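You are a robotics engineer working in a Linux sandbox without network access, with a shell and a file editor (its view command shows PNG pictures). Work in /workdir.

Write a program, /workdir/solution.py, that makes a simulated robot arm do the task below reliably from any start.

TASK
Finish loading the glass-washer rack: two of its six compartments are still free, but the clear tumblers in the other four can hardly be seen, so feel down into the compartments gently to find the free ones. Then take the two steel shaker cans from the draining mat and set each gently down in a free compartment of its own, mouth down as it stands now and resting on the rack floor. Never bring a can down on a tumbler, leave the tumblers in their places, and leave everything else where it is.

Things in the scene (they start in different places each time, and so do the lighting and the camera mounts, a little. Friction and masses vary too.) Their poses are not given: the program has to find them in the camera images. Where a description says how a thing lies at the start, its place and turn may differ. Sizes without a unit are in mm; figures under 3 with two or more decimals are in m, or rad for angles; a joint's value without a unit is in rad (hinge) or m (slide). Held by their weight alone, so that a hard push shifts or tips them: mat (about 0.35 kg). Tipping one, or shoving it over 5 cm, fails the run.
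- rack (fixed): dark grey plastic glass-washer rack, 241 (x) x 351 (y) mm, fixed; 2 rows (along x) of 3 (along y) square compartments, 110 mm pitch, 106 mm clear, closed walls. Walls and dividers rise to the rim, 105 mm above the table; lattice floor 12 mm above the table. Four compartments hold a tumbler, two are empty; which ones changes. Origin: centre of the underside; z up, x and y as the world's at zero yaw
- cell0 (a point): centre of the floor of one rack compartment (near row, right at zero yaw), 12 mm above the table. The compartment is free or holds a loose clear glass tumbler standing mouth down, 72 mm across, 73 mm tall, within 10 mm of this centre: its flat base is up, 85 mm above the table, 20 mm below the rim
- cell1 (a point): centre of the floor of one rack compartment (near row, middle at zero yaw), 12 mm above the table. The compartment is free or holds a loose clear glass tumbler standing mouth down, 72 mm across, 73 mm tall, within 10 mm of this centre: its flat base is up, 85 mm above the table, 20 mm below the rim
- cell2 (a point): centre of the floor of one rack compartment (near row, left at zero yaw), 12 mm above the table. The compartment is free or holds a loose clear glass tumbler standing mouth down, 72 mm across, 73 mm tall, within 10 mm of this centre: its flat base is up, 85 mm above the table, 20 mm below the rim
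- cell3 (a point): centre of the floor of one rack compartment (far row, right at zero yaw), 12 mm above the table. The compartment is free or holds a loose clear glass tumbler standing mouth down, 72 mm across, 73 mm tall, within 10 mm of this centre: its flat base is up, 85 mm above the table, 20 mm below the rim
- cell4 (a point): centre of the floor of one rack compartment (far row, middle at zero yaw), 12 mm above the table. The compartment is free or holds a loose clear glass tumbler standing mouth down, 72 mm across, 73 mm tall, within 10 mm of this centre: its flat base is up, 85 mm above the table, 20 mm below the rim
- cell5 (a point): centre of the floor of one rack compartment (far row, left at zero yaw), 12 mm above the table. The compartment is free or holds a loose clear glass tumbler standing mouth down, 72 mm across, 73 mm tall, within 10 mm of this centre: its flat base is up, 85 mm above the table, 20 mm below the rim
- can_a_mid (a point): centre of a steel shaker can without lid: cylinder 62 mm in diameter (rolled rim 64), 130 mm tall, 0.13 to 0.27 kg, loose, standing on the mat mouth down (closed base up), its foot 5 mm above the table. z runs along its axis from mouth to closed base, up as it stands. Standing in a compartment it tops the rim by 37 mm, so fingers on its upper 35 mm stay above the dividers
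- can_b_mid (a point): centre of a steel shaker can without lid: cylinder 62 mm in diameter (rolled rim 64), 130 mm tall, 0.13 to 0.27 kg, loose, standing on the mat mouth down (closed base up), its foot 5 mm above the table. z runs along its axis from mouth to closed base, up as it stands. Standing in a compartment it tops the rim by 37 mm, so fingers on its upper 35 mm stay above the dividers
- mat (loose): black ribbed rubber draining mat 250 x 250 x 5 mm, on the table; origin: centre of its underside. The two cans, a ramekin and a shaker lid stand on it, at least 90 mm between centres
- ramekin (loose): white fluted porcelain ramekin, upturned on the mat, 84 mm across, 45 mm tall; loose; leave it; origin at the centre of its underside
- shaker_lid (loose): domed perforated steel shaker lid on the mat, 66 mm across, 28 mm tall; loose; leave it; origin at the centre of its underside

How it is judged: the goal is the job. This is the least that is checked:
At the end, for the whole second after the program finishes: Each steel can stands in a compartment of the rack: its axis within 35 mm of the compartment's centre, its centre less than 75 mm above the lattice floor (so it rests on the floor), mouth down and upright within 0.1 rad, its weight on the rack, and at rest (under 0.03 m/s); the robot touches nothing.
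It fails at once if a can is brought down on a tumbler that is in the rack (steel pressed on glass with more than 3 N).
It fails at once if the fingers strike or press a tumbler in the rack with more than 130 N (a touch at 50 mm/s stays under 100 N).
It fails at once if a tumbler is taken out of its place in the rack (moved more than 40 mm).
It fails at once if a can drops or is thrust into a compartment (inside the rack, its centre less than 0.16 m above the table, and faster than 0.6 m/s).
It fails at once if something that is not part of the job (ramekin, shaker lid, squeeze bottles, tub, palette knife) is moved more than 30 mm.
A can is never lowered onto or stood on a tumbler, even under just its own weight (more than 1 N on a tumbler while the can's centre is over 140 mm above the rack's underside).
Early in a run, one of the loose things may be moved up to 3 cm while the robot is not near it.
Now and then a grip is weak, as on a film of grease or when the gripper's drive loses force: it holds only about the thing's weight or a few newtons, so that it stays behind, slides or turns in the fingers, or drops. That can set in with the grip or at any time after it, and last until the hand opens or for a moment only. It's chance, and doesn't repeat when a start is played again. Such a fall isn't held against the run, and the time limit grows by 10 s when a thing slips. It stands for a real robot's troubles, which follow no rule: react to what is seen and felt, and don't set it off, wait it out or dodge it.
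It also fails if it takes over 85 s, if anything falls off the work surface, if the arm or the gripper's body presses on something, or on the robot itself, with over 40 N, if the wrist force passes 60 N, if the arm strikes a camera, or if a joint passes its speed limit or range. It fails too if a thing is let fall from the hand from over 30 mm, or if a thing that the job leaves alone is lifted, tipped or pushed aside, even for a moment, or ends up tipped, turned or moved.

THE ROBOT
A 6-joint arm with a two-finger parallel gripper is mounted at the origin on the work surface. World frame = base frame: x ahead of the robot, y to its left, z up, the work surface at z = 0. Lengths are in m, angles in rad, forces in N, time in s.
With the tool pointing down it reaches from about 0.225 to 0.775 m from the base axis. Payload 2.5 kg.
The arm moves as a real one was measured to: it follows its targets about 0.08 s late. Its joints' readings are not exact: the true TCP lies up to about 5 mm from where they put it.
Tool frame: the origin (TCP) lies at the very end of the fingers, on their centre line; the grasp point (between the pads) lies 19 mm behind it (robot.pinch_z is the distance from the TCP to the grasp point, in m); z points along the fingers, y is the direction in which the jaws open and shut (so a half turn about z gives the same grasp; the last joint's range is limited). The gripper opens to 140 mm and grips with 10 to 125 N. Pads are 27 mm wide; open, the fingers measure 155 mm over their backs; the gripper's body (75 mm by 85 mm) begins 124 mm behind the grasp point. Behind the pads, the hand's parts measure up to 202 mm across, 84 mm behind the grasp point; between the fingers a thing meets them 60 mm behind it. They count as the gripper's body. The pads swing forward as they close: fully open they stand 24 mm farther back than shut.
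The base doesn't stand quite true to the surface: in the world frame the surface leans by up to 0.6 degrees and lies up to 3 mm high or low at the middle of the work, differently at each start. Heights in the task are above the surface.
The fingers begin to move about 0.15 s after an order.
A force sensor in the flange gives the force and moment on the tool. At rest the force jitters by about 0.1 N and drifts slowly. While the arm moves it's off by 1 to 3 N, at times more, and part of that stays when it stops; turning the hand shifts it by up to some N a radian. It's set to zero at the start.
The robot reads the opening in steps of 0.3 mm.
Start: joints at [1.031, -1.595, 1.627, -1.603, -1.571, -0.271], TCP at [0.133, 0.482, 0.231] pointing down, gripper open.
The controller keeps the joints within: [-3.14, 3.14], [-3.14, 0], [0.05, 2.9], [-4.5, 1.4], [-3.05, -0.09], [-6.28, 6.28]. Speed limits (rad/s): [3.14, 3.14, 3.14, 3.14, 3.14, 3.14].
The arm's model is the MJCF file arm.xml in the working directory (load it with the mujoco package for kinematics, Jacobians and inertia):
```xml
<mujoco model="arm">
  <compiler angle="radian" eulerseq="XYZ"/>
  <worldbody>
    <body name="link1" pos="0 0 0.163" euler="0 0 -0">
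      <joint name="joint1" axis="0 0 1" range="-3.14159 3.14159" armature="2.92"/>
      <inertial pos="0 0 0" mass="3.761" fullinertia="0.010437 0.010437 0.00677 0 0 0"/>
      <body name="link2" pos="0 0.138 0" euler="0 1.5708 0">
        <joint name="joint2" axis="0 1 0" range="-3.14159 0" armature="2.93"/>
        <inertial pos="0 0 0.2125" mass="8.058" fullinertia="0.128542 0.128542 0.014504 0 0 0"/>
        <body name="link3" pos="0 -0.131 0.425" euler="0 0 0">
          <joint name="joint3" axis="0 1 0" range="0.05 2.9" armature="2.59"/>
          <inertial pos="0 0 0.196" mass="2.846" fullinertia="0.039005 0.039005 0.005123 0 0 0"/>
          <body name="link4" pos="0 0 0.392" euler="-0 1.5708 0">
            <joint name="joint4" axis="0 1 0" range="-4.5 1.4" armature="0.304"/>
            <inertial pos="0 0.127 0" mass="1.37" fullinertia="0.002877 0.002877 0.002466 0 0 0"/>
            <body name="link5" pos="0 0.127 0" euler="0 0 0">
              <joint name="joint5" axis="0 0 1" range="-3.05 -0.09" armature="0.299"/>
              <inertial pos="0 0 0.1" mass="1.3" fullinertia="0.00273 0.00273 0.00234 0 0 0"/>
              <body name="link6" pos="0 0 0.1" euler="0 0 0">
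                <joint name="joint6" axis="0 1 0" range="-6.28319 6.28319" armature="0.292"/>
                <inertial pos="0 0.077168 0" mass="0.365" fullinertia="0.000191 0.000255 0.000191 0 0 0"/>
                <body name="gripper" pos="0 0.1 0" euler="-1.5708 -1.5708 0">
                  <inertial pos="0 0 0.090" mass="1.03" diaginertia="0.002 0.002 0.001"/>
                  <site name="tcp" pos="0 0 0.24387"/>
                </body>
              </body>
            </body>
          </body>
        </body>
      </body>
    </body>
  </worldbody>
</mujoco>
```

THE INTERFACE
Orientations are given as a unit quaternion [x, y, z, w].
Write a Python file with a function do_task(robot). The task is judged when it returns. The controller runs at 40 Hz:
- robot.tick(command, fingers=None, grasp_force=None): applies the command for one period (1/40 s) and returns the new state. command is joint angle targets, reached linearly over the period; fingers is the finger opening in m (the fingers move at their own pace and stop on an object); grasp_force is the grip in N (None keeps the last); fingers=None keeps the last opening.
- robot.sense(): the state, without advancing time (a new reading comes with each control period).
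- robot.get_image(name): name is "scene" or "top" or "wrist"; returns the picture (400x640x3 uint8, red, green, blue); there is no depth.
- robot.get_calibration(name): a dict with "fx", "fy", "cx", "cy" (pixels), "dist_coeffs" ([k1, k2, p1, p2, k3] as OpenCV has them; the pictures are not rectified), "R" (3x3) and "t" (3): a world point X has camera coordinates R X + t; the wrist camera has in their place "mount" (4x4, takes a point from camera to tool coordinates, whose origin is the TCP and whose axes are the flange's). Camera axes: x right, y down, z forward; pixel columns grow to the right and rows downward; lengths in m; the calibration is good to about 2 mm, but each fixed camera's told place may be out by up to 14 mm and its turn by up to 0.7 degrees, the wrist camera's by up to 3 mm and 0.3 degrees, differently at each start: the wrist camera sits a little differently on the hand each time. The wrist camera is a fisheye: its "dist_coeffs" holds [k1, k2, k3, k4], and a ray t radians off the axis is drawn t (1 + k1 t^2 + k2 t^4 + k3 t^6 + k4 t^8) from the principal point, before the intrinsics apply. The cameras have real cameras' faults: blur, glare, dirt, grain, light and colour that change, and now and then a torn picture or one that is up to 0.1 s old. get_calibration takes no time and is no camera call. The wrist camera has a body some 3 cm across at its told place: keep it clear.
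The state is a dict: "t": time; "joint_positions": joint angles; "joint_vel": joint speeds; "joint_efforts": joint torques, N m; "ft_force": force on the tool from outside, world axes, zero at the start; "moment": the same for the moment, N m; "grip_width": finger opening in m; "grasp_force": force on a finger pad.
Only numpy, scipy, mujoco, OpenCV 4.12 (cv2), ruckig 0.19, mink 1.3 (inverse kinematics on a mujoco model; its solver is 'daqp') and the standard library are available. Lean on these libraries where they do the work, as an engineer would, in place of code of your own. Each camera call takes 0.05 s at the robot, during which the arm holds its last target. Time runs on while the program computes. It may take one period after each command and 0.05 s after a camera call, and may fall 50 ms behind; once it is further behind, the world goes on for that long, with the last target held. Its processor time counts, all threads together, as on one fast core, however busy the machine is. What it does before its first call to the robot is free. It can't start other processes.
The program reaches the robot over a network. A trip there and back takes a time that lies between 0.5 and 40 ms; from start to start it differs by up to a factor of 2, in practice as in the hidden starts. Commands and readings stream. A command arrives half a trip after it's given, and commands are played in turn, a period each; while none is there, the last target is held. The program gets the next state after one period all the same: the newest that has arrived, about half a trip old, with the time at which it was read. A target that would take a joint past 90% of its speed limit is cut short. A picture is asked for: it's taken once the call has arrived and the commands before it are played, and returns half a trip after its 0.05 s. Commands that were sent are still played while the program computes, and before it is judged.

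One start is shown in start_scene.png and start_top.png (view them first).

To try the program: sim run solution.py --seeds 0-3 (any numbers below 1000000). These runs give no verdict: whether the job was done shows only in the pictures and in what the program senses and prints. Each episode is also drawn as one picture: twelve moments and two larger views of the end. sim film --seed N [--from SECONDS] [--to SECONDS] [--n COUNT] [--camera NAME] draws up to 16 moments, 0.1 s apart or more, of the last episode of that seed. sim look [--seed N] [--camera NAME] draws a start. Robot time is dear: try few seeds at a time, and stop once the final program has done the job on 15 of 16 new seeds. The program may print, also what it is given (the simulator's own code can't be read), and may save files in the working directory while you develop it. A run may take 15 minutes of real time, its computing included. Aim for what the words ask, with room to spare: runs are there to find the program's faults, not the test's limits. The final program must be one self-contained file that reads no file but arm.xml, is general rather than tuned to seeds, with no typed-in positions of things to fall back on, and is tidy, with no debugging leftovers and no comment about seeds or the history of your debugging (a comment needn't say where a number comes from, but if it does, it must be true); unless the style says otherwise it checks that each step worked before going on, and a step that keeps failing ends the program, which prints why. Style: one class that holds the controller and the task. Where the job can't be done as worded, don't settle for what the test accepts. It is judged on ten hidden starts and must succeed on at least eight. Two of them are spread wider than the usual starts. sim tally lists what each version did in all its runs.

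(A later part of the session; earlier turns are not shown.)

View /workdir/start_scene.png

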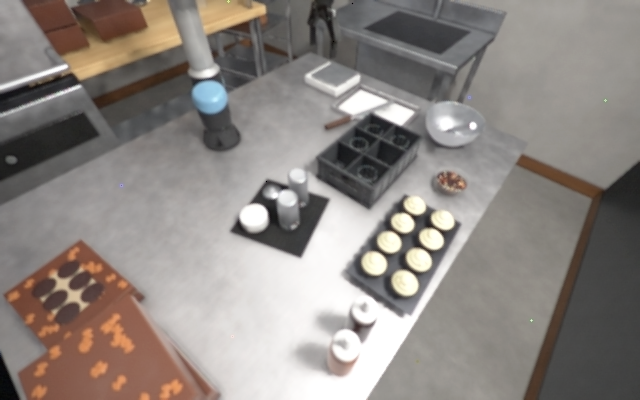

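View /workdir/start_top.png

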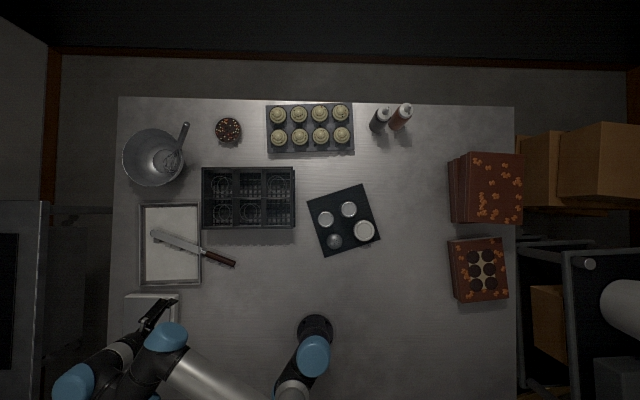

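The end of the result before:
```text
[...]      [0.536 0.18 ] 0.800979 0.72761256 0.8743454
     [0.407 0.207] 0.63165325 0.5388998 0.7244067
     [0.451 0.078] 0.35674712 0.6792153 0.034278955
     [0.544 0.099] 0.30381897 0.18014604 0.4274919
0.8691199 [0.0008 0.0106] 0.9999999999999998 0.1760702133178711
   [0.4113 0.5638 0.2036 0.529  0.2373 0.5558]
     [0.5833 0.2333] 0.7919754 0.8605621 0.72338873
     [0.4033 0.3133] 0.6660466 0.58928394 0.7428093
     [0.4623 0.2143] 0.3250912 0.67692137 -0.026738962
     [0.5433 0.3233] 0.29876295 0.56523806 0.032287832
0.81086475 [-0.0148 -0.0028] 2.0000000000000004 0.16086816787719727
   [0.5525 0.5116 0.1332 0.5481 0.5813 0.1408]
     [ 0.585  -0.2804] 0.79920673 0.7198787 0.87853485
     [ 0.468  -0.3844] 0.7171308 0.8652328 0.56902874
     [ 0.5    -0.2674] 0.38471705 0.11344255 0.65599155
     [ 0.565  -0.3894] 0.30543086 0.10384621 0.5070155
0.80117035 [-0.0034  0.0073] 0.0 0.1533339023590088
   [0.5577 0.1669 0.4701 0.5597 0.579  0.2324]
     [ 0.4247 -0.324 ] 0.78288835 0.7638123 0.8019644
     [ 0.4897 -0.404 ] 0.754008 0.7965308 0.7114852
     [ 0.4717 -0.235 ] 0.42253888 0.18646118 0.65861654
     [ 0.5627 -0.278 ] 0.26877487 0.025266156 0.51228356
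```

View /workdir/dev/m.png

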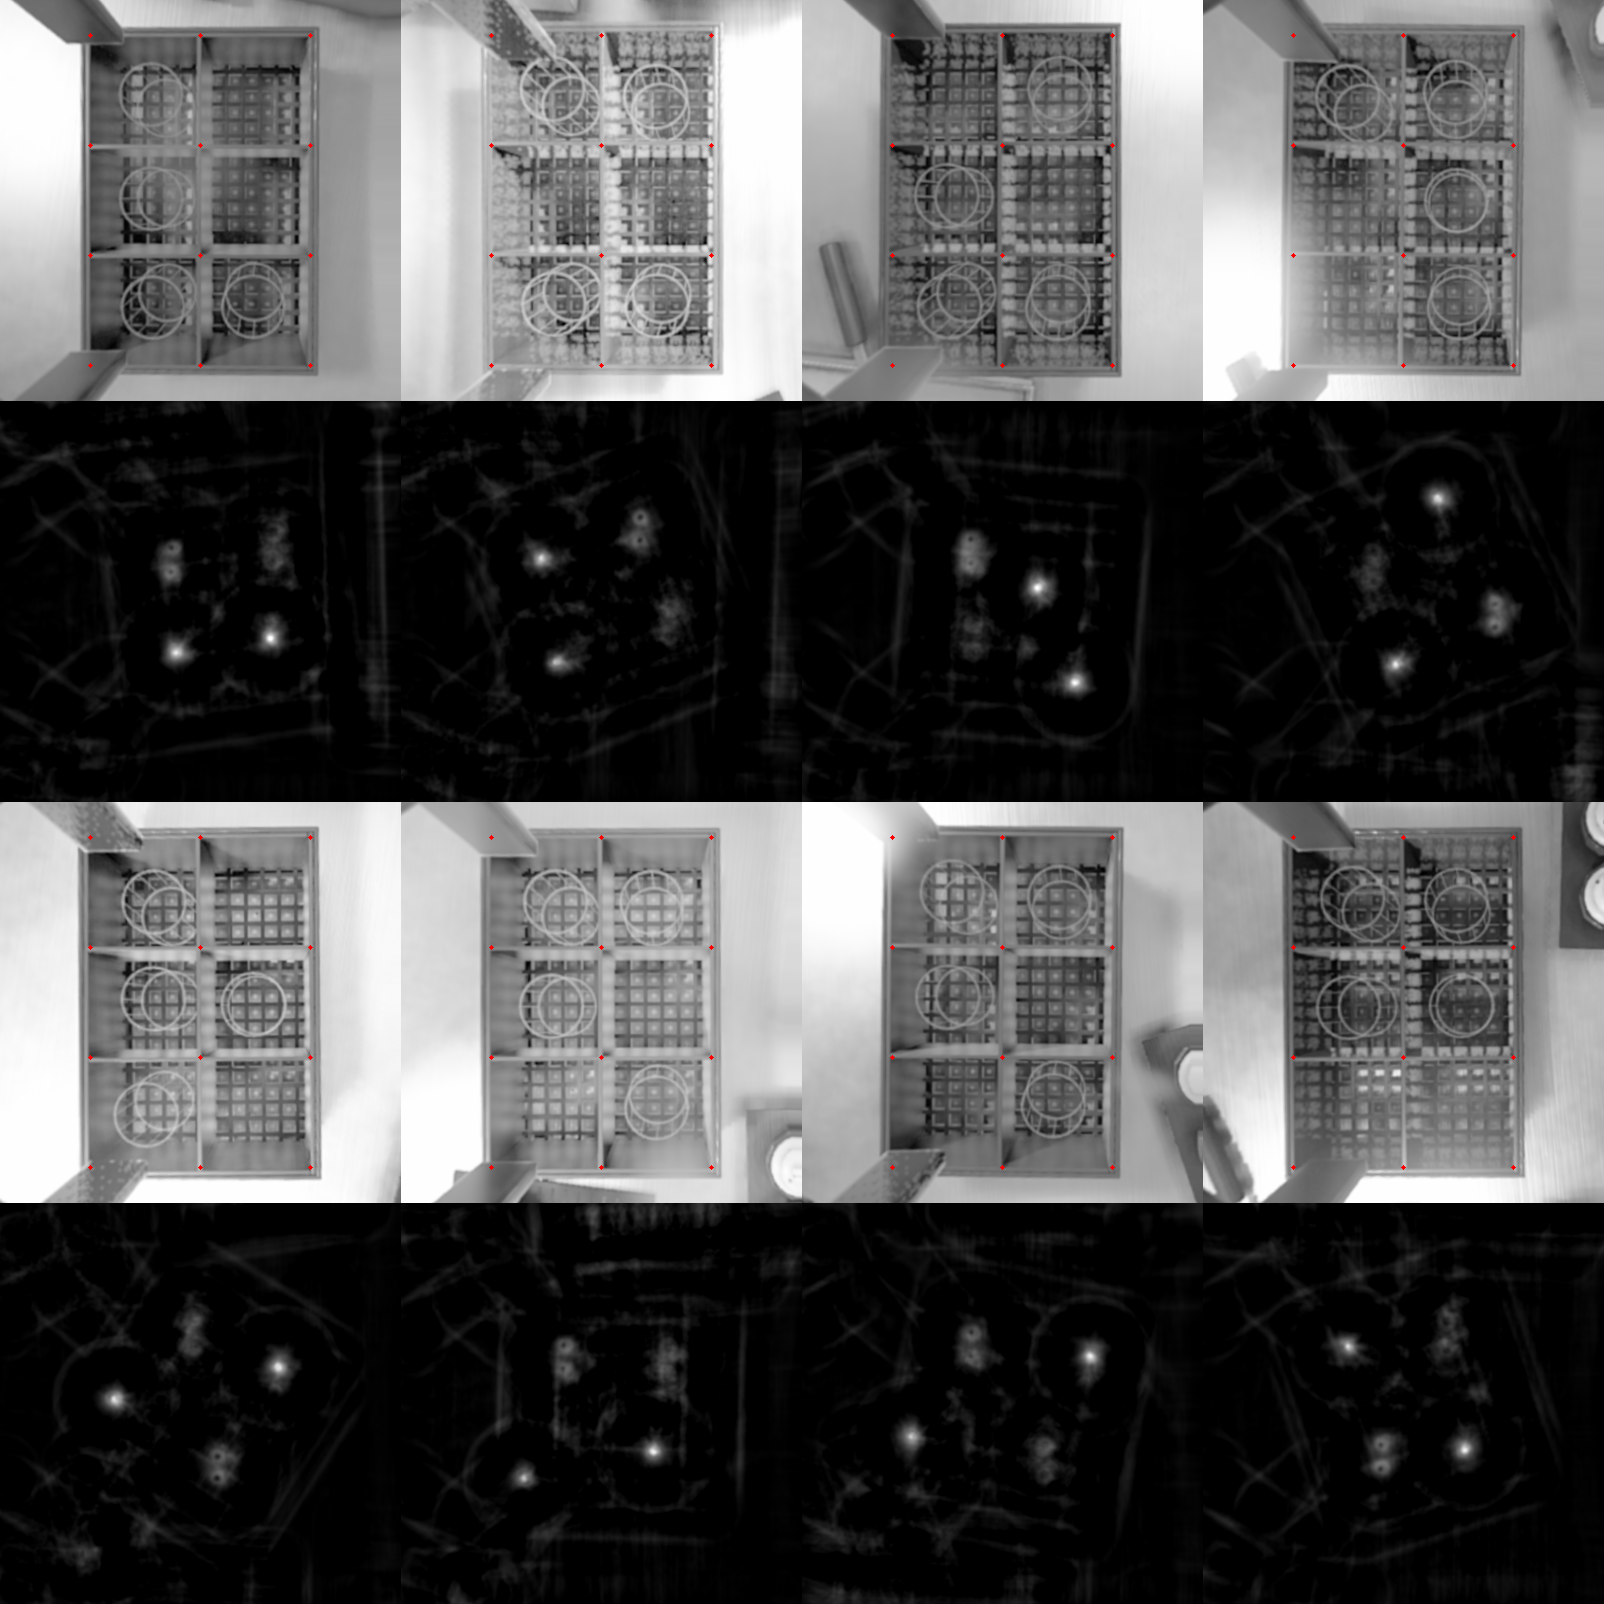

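```bash
cd /workdir; cp solution.py dev/part1.py; cat >> solution.py <<'E'

    def fit_can_top(self, views, guess, reach, heights):
        """Best (score, point) for a can's top within reach of the guess, at one of the heights."""
        grid = self.grid(guess, reach + CAN_RADIUS + 0.005, 0.001)
        near = np.linalg.norm(grid - guess, axis=-1) <= reach
        best = (-np.inf, None)
        for z in heights:
            score = near * np.mean([self.ring_scores(view, grid, z, CAN_RADIUS - 0.001) for view in views], axis=0)
            at = np.unravel_index(score.argmax(), score.shape)
            if score[at] > best[0]:
                best = (score[at], np.append(grid[at], z))
        return best

    # ---- The task ----

    def find_rack_and_mat(self):
        view = self.look("top")
        below = (-view.R.T @ view.t)[:2]

        def reachable(grid):
            return (abs(np.linalg.norm(grid, axis=-1) - 0.5) < 0.25) & (grid[..., 0] > 0.1)

        score, rack, yaw = self.find_dark_box(view, RACK_SIZE, RIM_Z, below, 0.72, 0.004, np.radians(np.arange(-90, 90, 3)), reachable)
        s2, self.mat, _ = self.find_dark_box(view, MAT_SIZE, MAT_Z, below, 0.72, 0.004, np.radians(np.arange(-45, 45, 3)),
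            lambda grid: reachable(grid) & (np.linalg.norm(grid - rack, axis=-1) > 0.23))
        self.move([*rack - turn(yaw) @ [0.03, 0], LOOK_Z], pointing_down(yaw))
        view = self.look("wrist")
        s3, self.rack, self.rack_yaw = self.find_dark_box(view, (.238,.348), RIM_Z, rack, 0.24, 0.0015, yaw + np.radians(np.arange(-5, 5.1, 0.5)),
            lambda grid: np.linalg.norm(grid - rack, axis=-1) < 0.055)
        print(score, s2, s3, self.rack, self.mat)
        cells = [self.rack + turn(self.rack_yaw) @ [PITCH * x, PITCH * y] for x in (-0.5, 0.5) for y in (-1, 0, 1)]
        return sorted(cells, key=lambda cell: sum(self.ring_scores(view, self.grid(cell, 0.058, 0.001), z, TUMBLER_RADIUS - 0.001) for z in (FLOOR_Z, TUMBLER_Z)).max())

    def feels_free(self, cell):
        self.move([*cell, RIM_Z + 0.03], pointing_down(self.rack_yaw))
        self.move_z(RIM_Z, speed=0.1)
        touched = self.lower(TUMBLER_Z - 0.02)
        self.move_z(RIM_Z + 0.03)
        return not touched

    def held(self):
        view = self.look("wrist")
        p = self.tool_pose()[0]
        s, top = self.fit_can_top([view], p[:2], 0.02, p[2] + np.arange(0, 0.05, 0.002))
        print('  held', s, self.rotation.T @ (top - p), self.state['grip_width'], self.state['grasp_force'])

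    def run(self):
        cells = self.find_rack_and_mat()
        self.set_fingers(0, 30)
        free = []
        for cell in cells:
            if len(free) < 2 and self.feels_free(cell):
                free.append(cell)
        self.move_z(0.2)
        self.tick(fingers=OPEN)
        views = []
        for offset in ([-0.05, -0.07], [0.03, 0], [-0.05, 0.07]):
            self.move([*self.mat + offset, 0.28], pointing_down(0))
            views.append(self.look("wrist"))
        cans = self.find_can_tops(views, self.mat, 0.17, MAT_Z + CAN_HEIGHT)
        print(cans, self.state['t'])
        d = cans[1] - cans[0]
        yaw = (np.arctan2(d[1], d[0]) + np.pi / 2) % np.pi - np.pi / 2
        for can, cell in zip(cans, free):
            print(self.fit_can_top(views, can, 0.01, np.arange(0.12, 0.15, 0.002)))
            self.move([*can, CLOSE_LOOK_Z], pointing_down(yaw))
            view = self.look("wrist")
            s, top = self.fit_can_top(views + [view], can, 0.01, np.arange(0.12, 0.15, 0.002))
            s, top = self.fit_can_top([view], can, 0.04, [top[2]])
            print(s, top)
            self.tick(fingers=0.11)
            self.move([*top[:2], top[2] + 0.015])
            self.move_z(top[2] - GRIP_DEPTH, speed=0.1)
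            self.set_fingers(0, GRIP_FORCE)
            self.held()
            self.move_z(CARRY_Z, speed=0.3)
            self.held()
            self.move([*cell, CARRY_Z])
            self.held()
            if self.state['grip_width'] < 0.05:
                print('LOST')
                self.set_fingers(OPEN)
                self.look("top")
                return
            self.move_z(FLOOR_Z + CAN_HEIGHT + 0.005, speed=0.15)
            print('touch', self.lower(top[2] - GRIP_DEPTH - 0.005, speed=0.02), self.tool_pose()[0][2] - top[2] + GRIP_DEPTH)
            self.set_fingers(RELEASED)
            self.move_z(CLOSE_LOOK_Z)
            self.tick(fingers=OPEN)
            self.hold(.3)
            print(self.fit_can_top([self.look('wrist')], cell, 0.03, np.arange(0.13, 0.16, 0.002)), cell)


def do_task(robot):
    try:
        RackLoader(robot).run()
    except Failure as failure:
        print(f"Stopped: {failure}")
E
cat > dev/wrap.txt <<'E'

import pickle as _p, sys as _s
np.set_printoptions(precision=4,suppress=True,legacy='1.25')
_Base=RackLoader
class RackLoader(_Base):
    def __init__(s,r):
        s._log=[];s._pics=[];super().__init__(r)
    def _who(s):
        f=_s._getframe(2);n=[]
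        while f and f.f_code.co_name!='run': n.append(f.f_code.co_name);f=f.f_back
        return '<'.join(n)
    def tick(s,**k):
        super().tick(**k);st=s.state
        s._log.append((s._who(),st['t'],*s.position,*s.tool_pose()[0],*st['ft_force'],st['grip_width'],st['grasp_force'],*st['moment']))
    def make_view(s,*a):
        s._pics.append((s._who(),s.state['t'],a));return _Base.make_view(*a)
    def run(s):
        try: super().run()
        finally:
            n='dev/r_%.3f_%.3f.pkl'%tuple(s.rack);print(n);_p.dump((s._pics,s._log),open(n,'wb'))
E
cat solution.py dev/wrap.txt > dev/w.py; time sim run dev/w.py --seeds 0-5
```

```text
seed 0: ran (46.53 s, 2.38 s of it while the program computed)
  peaks (forces smoothed over 0.04 s; joint_speed as a share of its limit): {'wrist_N': 19.38, 'joint_speed': 0.48}
  printed:
    1.0 0.98508453 0.9270809 [ 0.5104 -0.1951] [0.4583 0.252 ]
    [array([0.3693, 0.247 ]), array([0.5353, 0.216 ])] 19.8583
    (0.76773524, array([0.3713, 0.248 , 0.14  ]))
    0.7937533 [0.3713 0.247  0.138 ]
      held 0.6925837 [ 0.0029 -0.0006 -0.038 ] 0.059792 59.78780798614025
      held 0.5347317 [ 0.0018 -0.0014 -0.036 ] 0.059792 60.45287283137441
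      held 0.5691901 [ 0.0008 -0.0012 -0.036 ] 0.059792 60.46061731874943
    touch True 0.006039448990392077
    (0.7667579, array([ 0.58  , -0.0924,  0.136 ])) [ 0.581  -0.0944]
    (0.74402714, array([0.5343, 0.216 , 0.142 ]))
    0.74597216 [0.5343 0.215  0.142 ]
      held 0.5910834 [ 0.0016 -0.0023 -0.032 ] 0.059496 60.555896535515785
      held 0.62203836 [ 0.001  -0.0002 -0.034 ] 0.059496 60.34903608262539
      held 0.59074056 [-0.0014 -0.0018 -0.024 ] 0.059496 60.39394095540047
    touch True 0.004527112699749064
    (0.7302232, array([ 0.5475, -0.312 ,  0.14  ])) [ 0.5485 -0.312 ]
    dev/r_0.510_-0.195.pkl
seed 1: ran (47.91 s, 2.47 s of it while the program computed)
  peaks (forces smoothed over 0.04 s; joint_speed as a share of its limit): {'wrist_N': 24.99, 'joint_speed': 0.46}
  printed:
    1.0 0.925344 0.9446556 [0.5173 0.1772] [ 0.5748 -0.2719]
    [array([ 0.5638, -0.2099]), array([ 0.6048, -0.3769])] 19.0417
    (0.7849265, array([ 0.5648, -0.2099,  0.136 ]))
    0.80043817 [ 0.5678 -0.2109  0.136 ]
      held 0.63924307 [ 0.0017 -0.0027 -0.036 ] 0.059496 60.3544557094574
      held 0.5863819 [-0.0095 -0.0034 -0.008 ] 0.059496 60.32536692917347
      held 0.5602479 [-0.0019 -0.0005 -0.028 ] 0.059496 60.30427426099777
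    touch True 0.007395315296418764
    (0.7838508, array([0.4495, 0.2821, 0.136 ])) [0.4485 0.2791]
    (0.74897355, array([ 0.6048, -0.3769,  0.134 ]))
    0.75280344 [ 0.6098 -0.3759  0.134 ]
      held 0.61494166 [-0.01   -0.0014 -0.016 ] 0.059792 60.36849386058748
      held 0.68272614 [ 0.0024 -0.0015 -0.038 ] 0.059792 60.32012719195336
      held 0.56653786 [-0.0019 -0.0005 -0.026 ] 0.059792 60.30424977187067
    touch True 0.006630329784031053
    (0.83549416, array([0.4638, 0.171 , 0.136 ])) [0.4628 0.17  ]
    dev/r_0.517_0.177.pkl
seed 2: ran (46.38 s, 2.37 s of it while the program computed)
  peaks (forces smoothed over 0.04 s; joint_speed as a share of its limit): {'wrist_N': 23.57, 'joint_speed': 0.41}
  printed:
    0.9994176 1.0 0.9141943 [ 0.5785 -0.1043] [0.5259 0.2942]
    [array([0.5409, 0.2372]), array([0.4419, 0.2552])] 19.5167
    (0.8135728, array([0.5409, 0.2372, 0.138 ]))
    0.75736755 [0.5409 0.2372 0.138 ]
      held 0.6512342 [-0.0002 -0.001  -0.03  ] 0.059496 60.75239220634103
      held 0.63194436 [-0.0012 -0.0008 -0.028 ] 0.059496 60.379433683119714
      held 0.65828145 [-0.0021 -0.0006 -0.026 ] 0.059496 60.41303959675133
    touch True 0.005288471084109264
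    (0.74310684, array([0.5363, 0.0126, 0.136 ])) [0.5373 0.0116]
    (0.6879595, array([0.4409, 0.2552, 0.132 ]))
    0.75986916 [0.4409 0.2552 0.132 ]
      held 0.7195054 [ 0.001  -0.0002 -0.036 ] 0.059792 60.826208889484406
      held 0.65455544 [-0.    -0.    -0.034] 0.059792 60.4644300788641
      held 0.6743194 [-0.0012 -0.0008 -0.032 ] 0.059792 60.49868278205395
    touch True 0.004427532172119691
    (0.73164934, array([ 0.5115, -0.2068,  0.138 ])) [ 0.5105 -0.2068]
    dev/r_0.579_-0.104.pkl
seed 3: ran (41.38 s, 2.31 s of it while the program computed)
  peaks (forces smoothed over 0.04 s; joint_speed as a share of its limit): {'wrist_N': 26.56, 'joint_speed': 0.51}
  printed:
    0.95476574 1.0 0.95085573 [0.5068 0.2782] [ 0.5207 -0.1263]
    [array([ 0.4597, -0.0983]), array([ 0.5577, -0.0233])] 18.7583
    (0.7949963, array([ 0.4577, -0.0973,  0.13  ]))
    0.6964289 [ 0.4577 -0.0993  0.13  ]
      held 0.6880487 [-0.0018 -0.0026 -0.028 ] 0.059792 59.625665098428726
      held 0.69637024 [-0.003 -0.001 -0.024] 0.059792 60.48152133822441
      held 0.68623066 [-0.0044 -0.0008 -0.02  ] 0.059792 60.53557187318802
    touch True 0.008770792551751672
    (0.6866718, array([0.4508, 0.2772, 0.13  ])) [0.4518 0.2772]
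    (0.74068147, array([ 0.5577, -0.0223,  0.132 ]))
    0.76778364 [ 0.5567 -0.0233  0.136 ]
      held 0.6668809 [-0.0044 -0.0008 -0.018 ] 0.061272 15.948833227157593
      held 0.22736761 [ 0.0194  0.001  -0.042 ] 0.0 0.0
      held 0.1846316 [ 0.0155 -0.012  -0.026 ] 0.0 0.0
    LOST
    dev/r_0.507_0.278.pkl
seed 4: ran (47.9 s, 2.38 s of it while the program computed)
  peaks (forces smoothed over 0.04 s; joint_speed as a share of its limit): {'wrist_N': 10.04, 'joint_speed': 0.55}
  printed:
    0.998671 0.90291023 0.9504347 [ 0.4861 -0.3089] [0.495  0.2861]
    [array([0.473 , 0.2341]), array([0.42  , 0.3241])] 19.6333
    (0.7568925, array([0.474 , 0.2341, 0.138 ]))
    0.7018008 [0.475  0.2331 0.136 ]
      held 0.70078385 [ 0.005  -0.0006 -0.04  ] 0.059792 59.90005675703287
      held 0.60564697 [-0.0005  0.0009 -0.026 ] 0.059792 60.51585428416729
      held 0.607576 [-0.0041  0.0011 -0.022 ] 0.059792 60.48185482621193
    touch True 0.008348400284106938
    (0.79050237, array([ 0.5386, -0.3131,  0.132 ])) [ 0.5406 -0.3161]
    (0.64693516, array([0.42  , 0.3241, 0.134 ]))
    0.7221875 [0.421  0.3221 0.136 ]
      held 0.6902013 [ 0.0036 -0.0002 -0.038 ] 0.059792 60.661464454606175
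      held 0.6257942 [-0.0027  0.0007 -0.022 ] 0.059792 60.58866173028946
      held 0.6049391 [-0.0089 -0.0006 -0.016 ] 0.059792 60.527944564819336
    touch True 0.007163441626260814
    (0.754583, array([ 0.4449, -0.1897,  0.138 ])) [ 0.4459 -0.1927]
    dev/r_0.486_-0.309.pkl
seed 5: ran (47.07 s, 2.48 s of it while the program computed)
  peaks (forces smoothed over 0.04 s; joint_speed as a share of its limit): {'wrist_N': 17.35, 'joint_speed': 0.43}
  printed:
    0.9962241 0.87796193 0.9291896 [0.5206 0.1845] [ 0.6028 -0.2232]
    [array([ 0.5528, -0.1782]), array([ 0.6638, -0.2872])] 19.1833
    (0.7777672, array([ 0.5508, -0.1772,  0.13  ]))
    0.7647832 [ 0.5508 -0.1792  0.13  ]
      held 0.6629031 [ 0.     -0.0014 -0.034 ] 0.059792 60.6815220694989
      held 0.63582504 [-0.0099  0.0042 -0.012 ] 0.059792 60.38779875263572
      held 0.6071835 [-0.0078 -0.0008 -0.018 ] 0.059792 60.3981126844883
    touch True 0.01049450711126132
    (0.76674867, array([0.5755, 0.1817, 0.136 ])) [0.5755 0.1807]
    (0.7801774, array([ 0.6638, -0.2872,  0.132 ]))
    0.7583483 [ 0.6628 -0.2882  0.132 ]
      held 0.6089232 [-0.0028 -0.0014 -0.026 ] 0.059792 61.59218480810523
      held 0.6610671 [ 0.     0.    -0.032] 0.059496 61.063623991794884
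      held 0.64253473 [-0.0056 -0.0015 -0.02  ] 0.059496 61.002825144678354
    touch True 0.01190655188626319
    (0.7582605, array([0.5821, 0.2924, 0.13  ])) [0.5831 0.2904]
    dev/r_0.521_0.185.pkl
seed 0 drawn, picture: /workdir/pics/film_16_0.png
seed 1 drawn, picture: /workdir/pics/film_16_1.png
seed 2 drawn, picture: /workdir/pics/film_16_2.png
seed 3 drawn, picture: /workdir/pics/film_16_3.png
seed 4 drawn, picture: /workdir/pics/film_16_4.png
seed 5 drawn, picture: /workdir/pics/film_16_5.png
6 run

real	2m3.722s
user	0m0.026s
sys	0m0.005s
```

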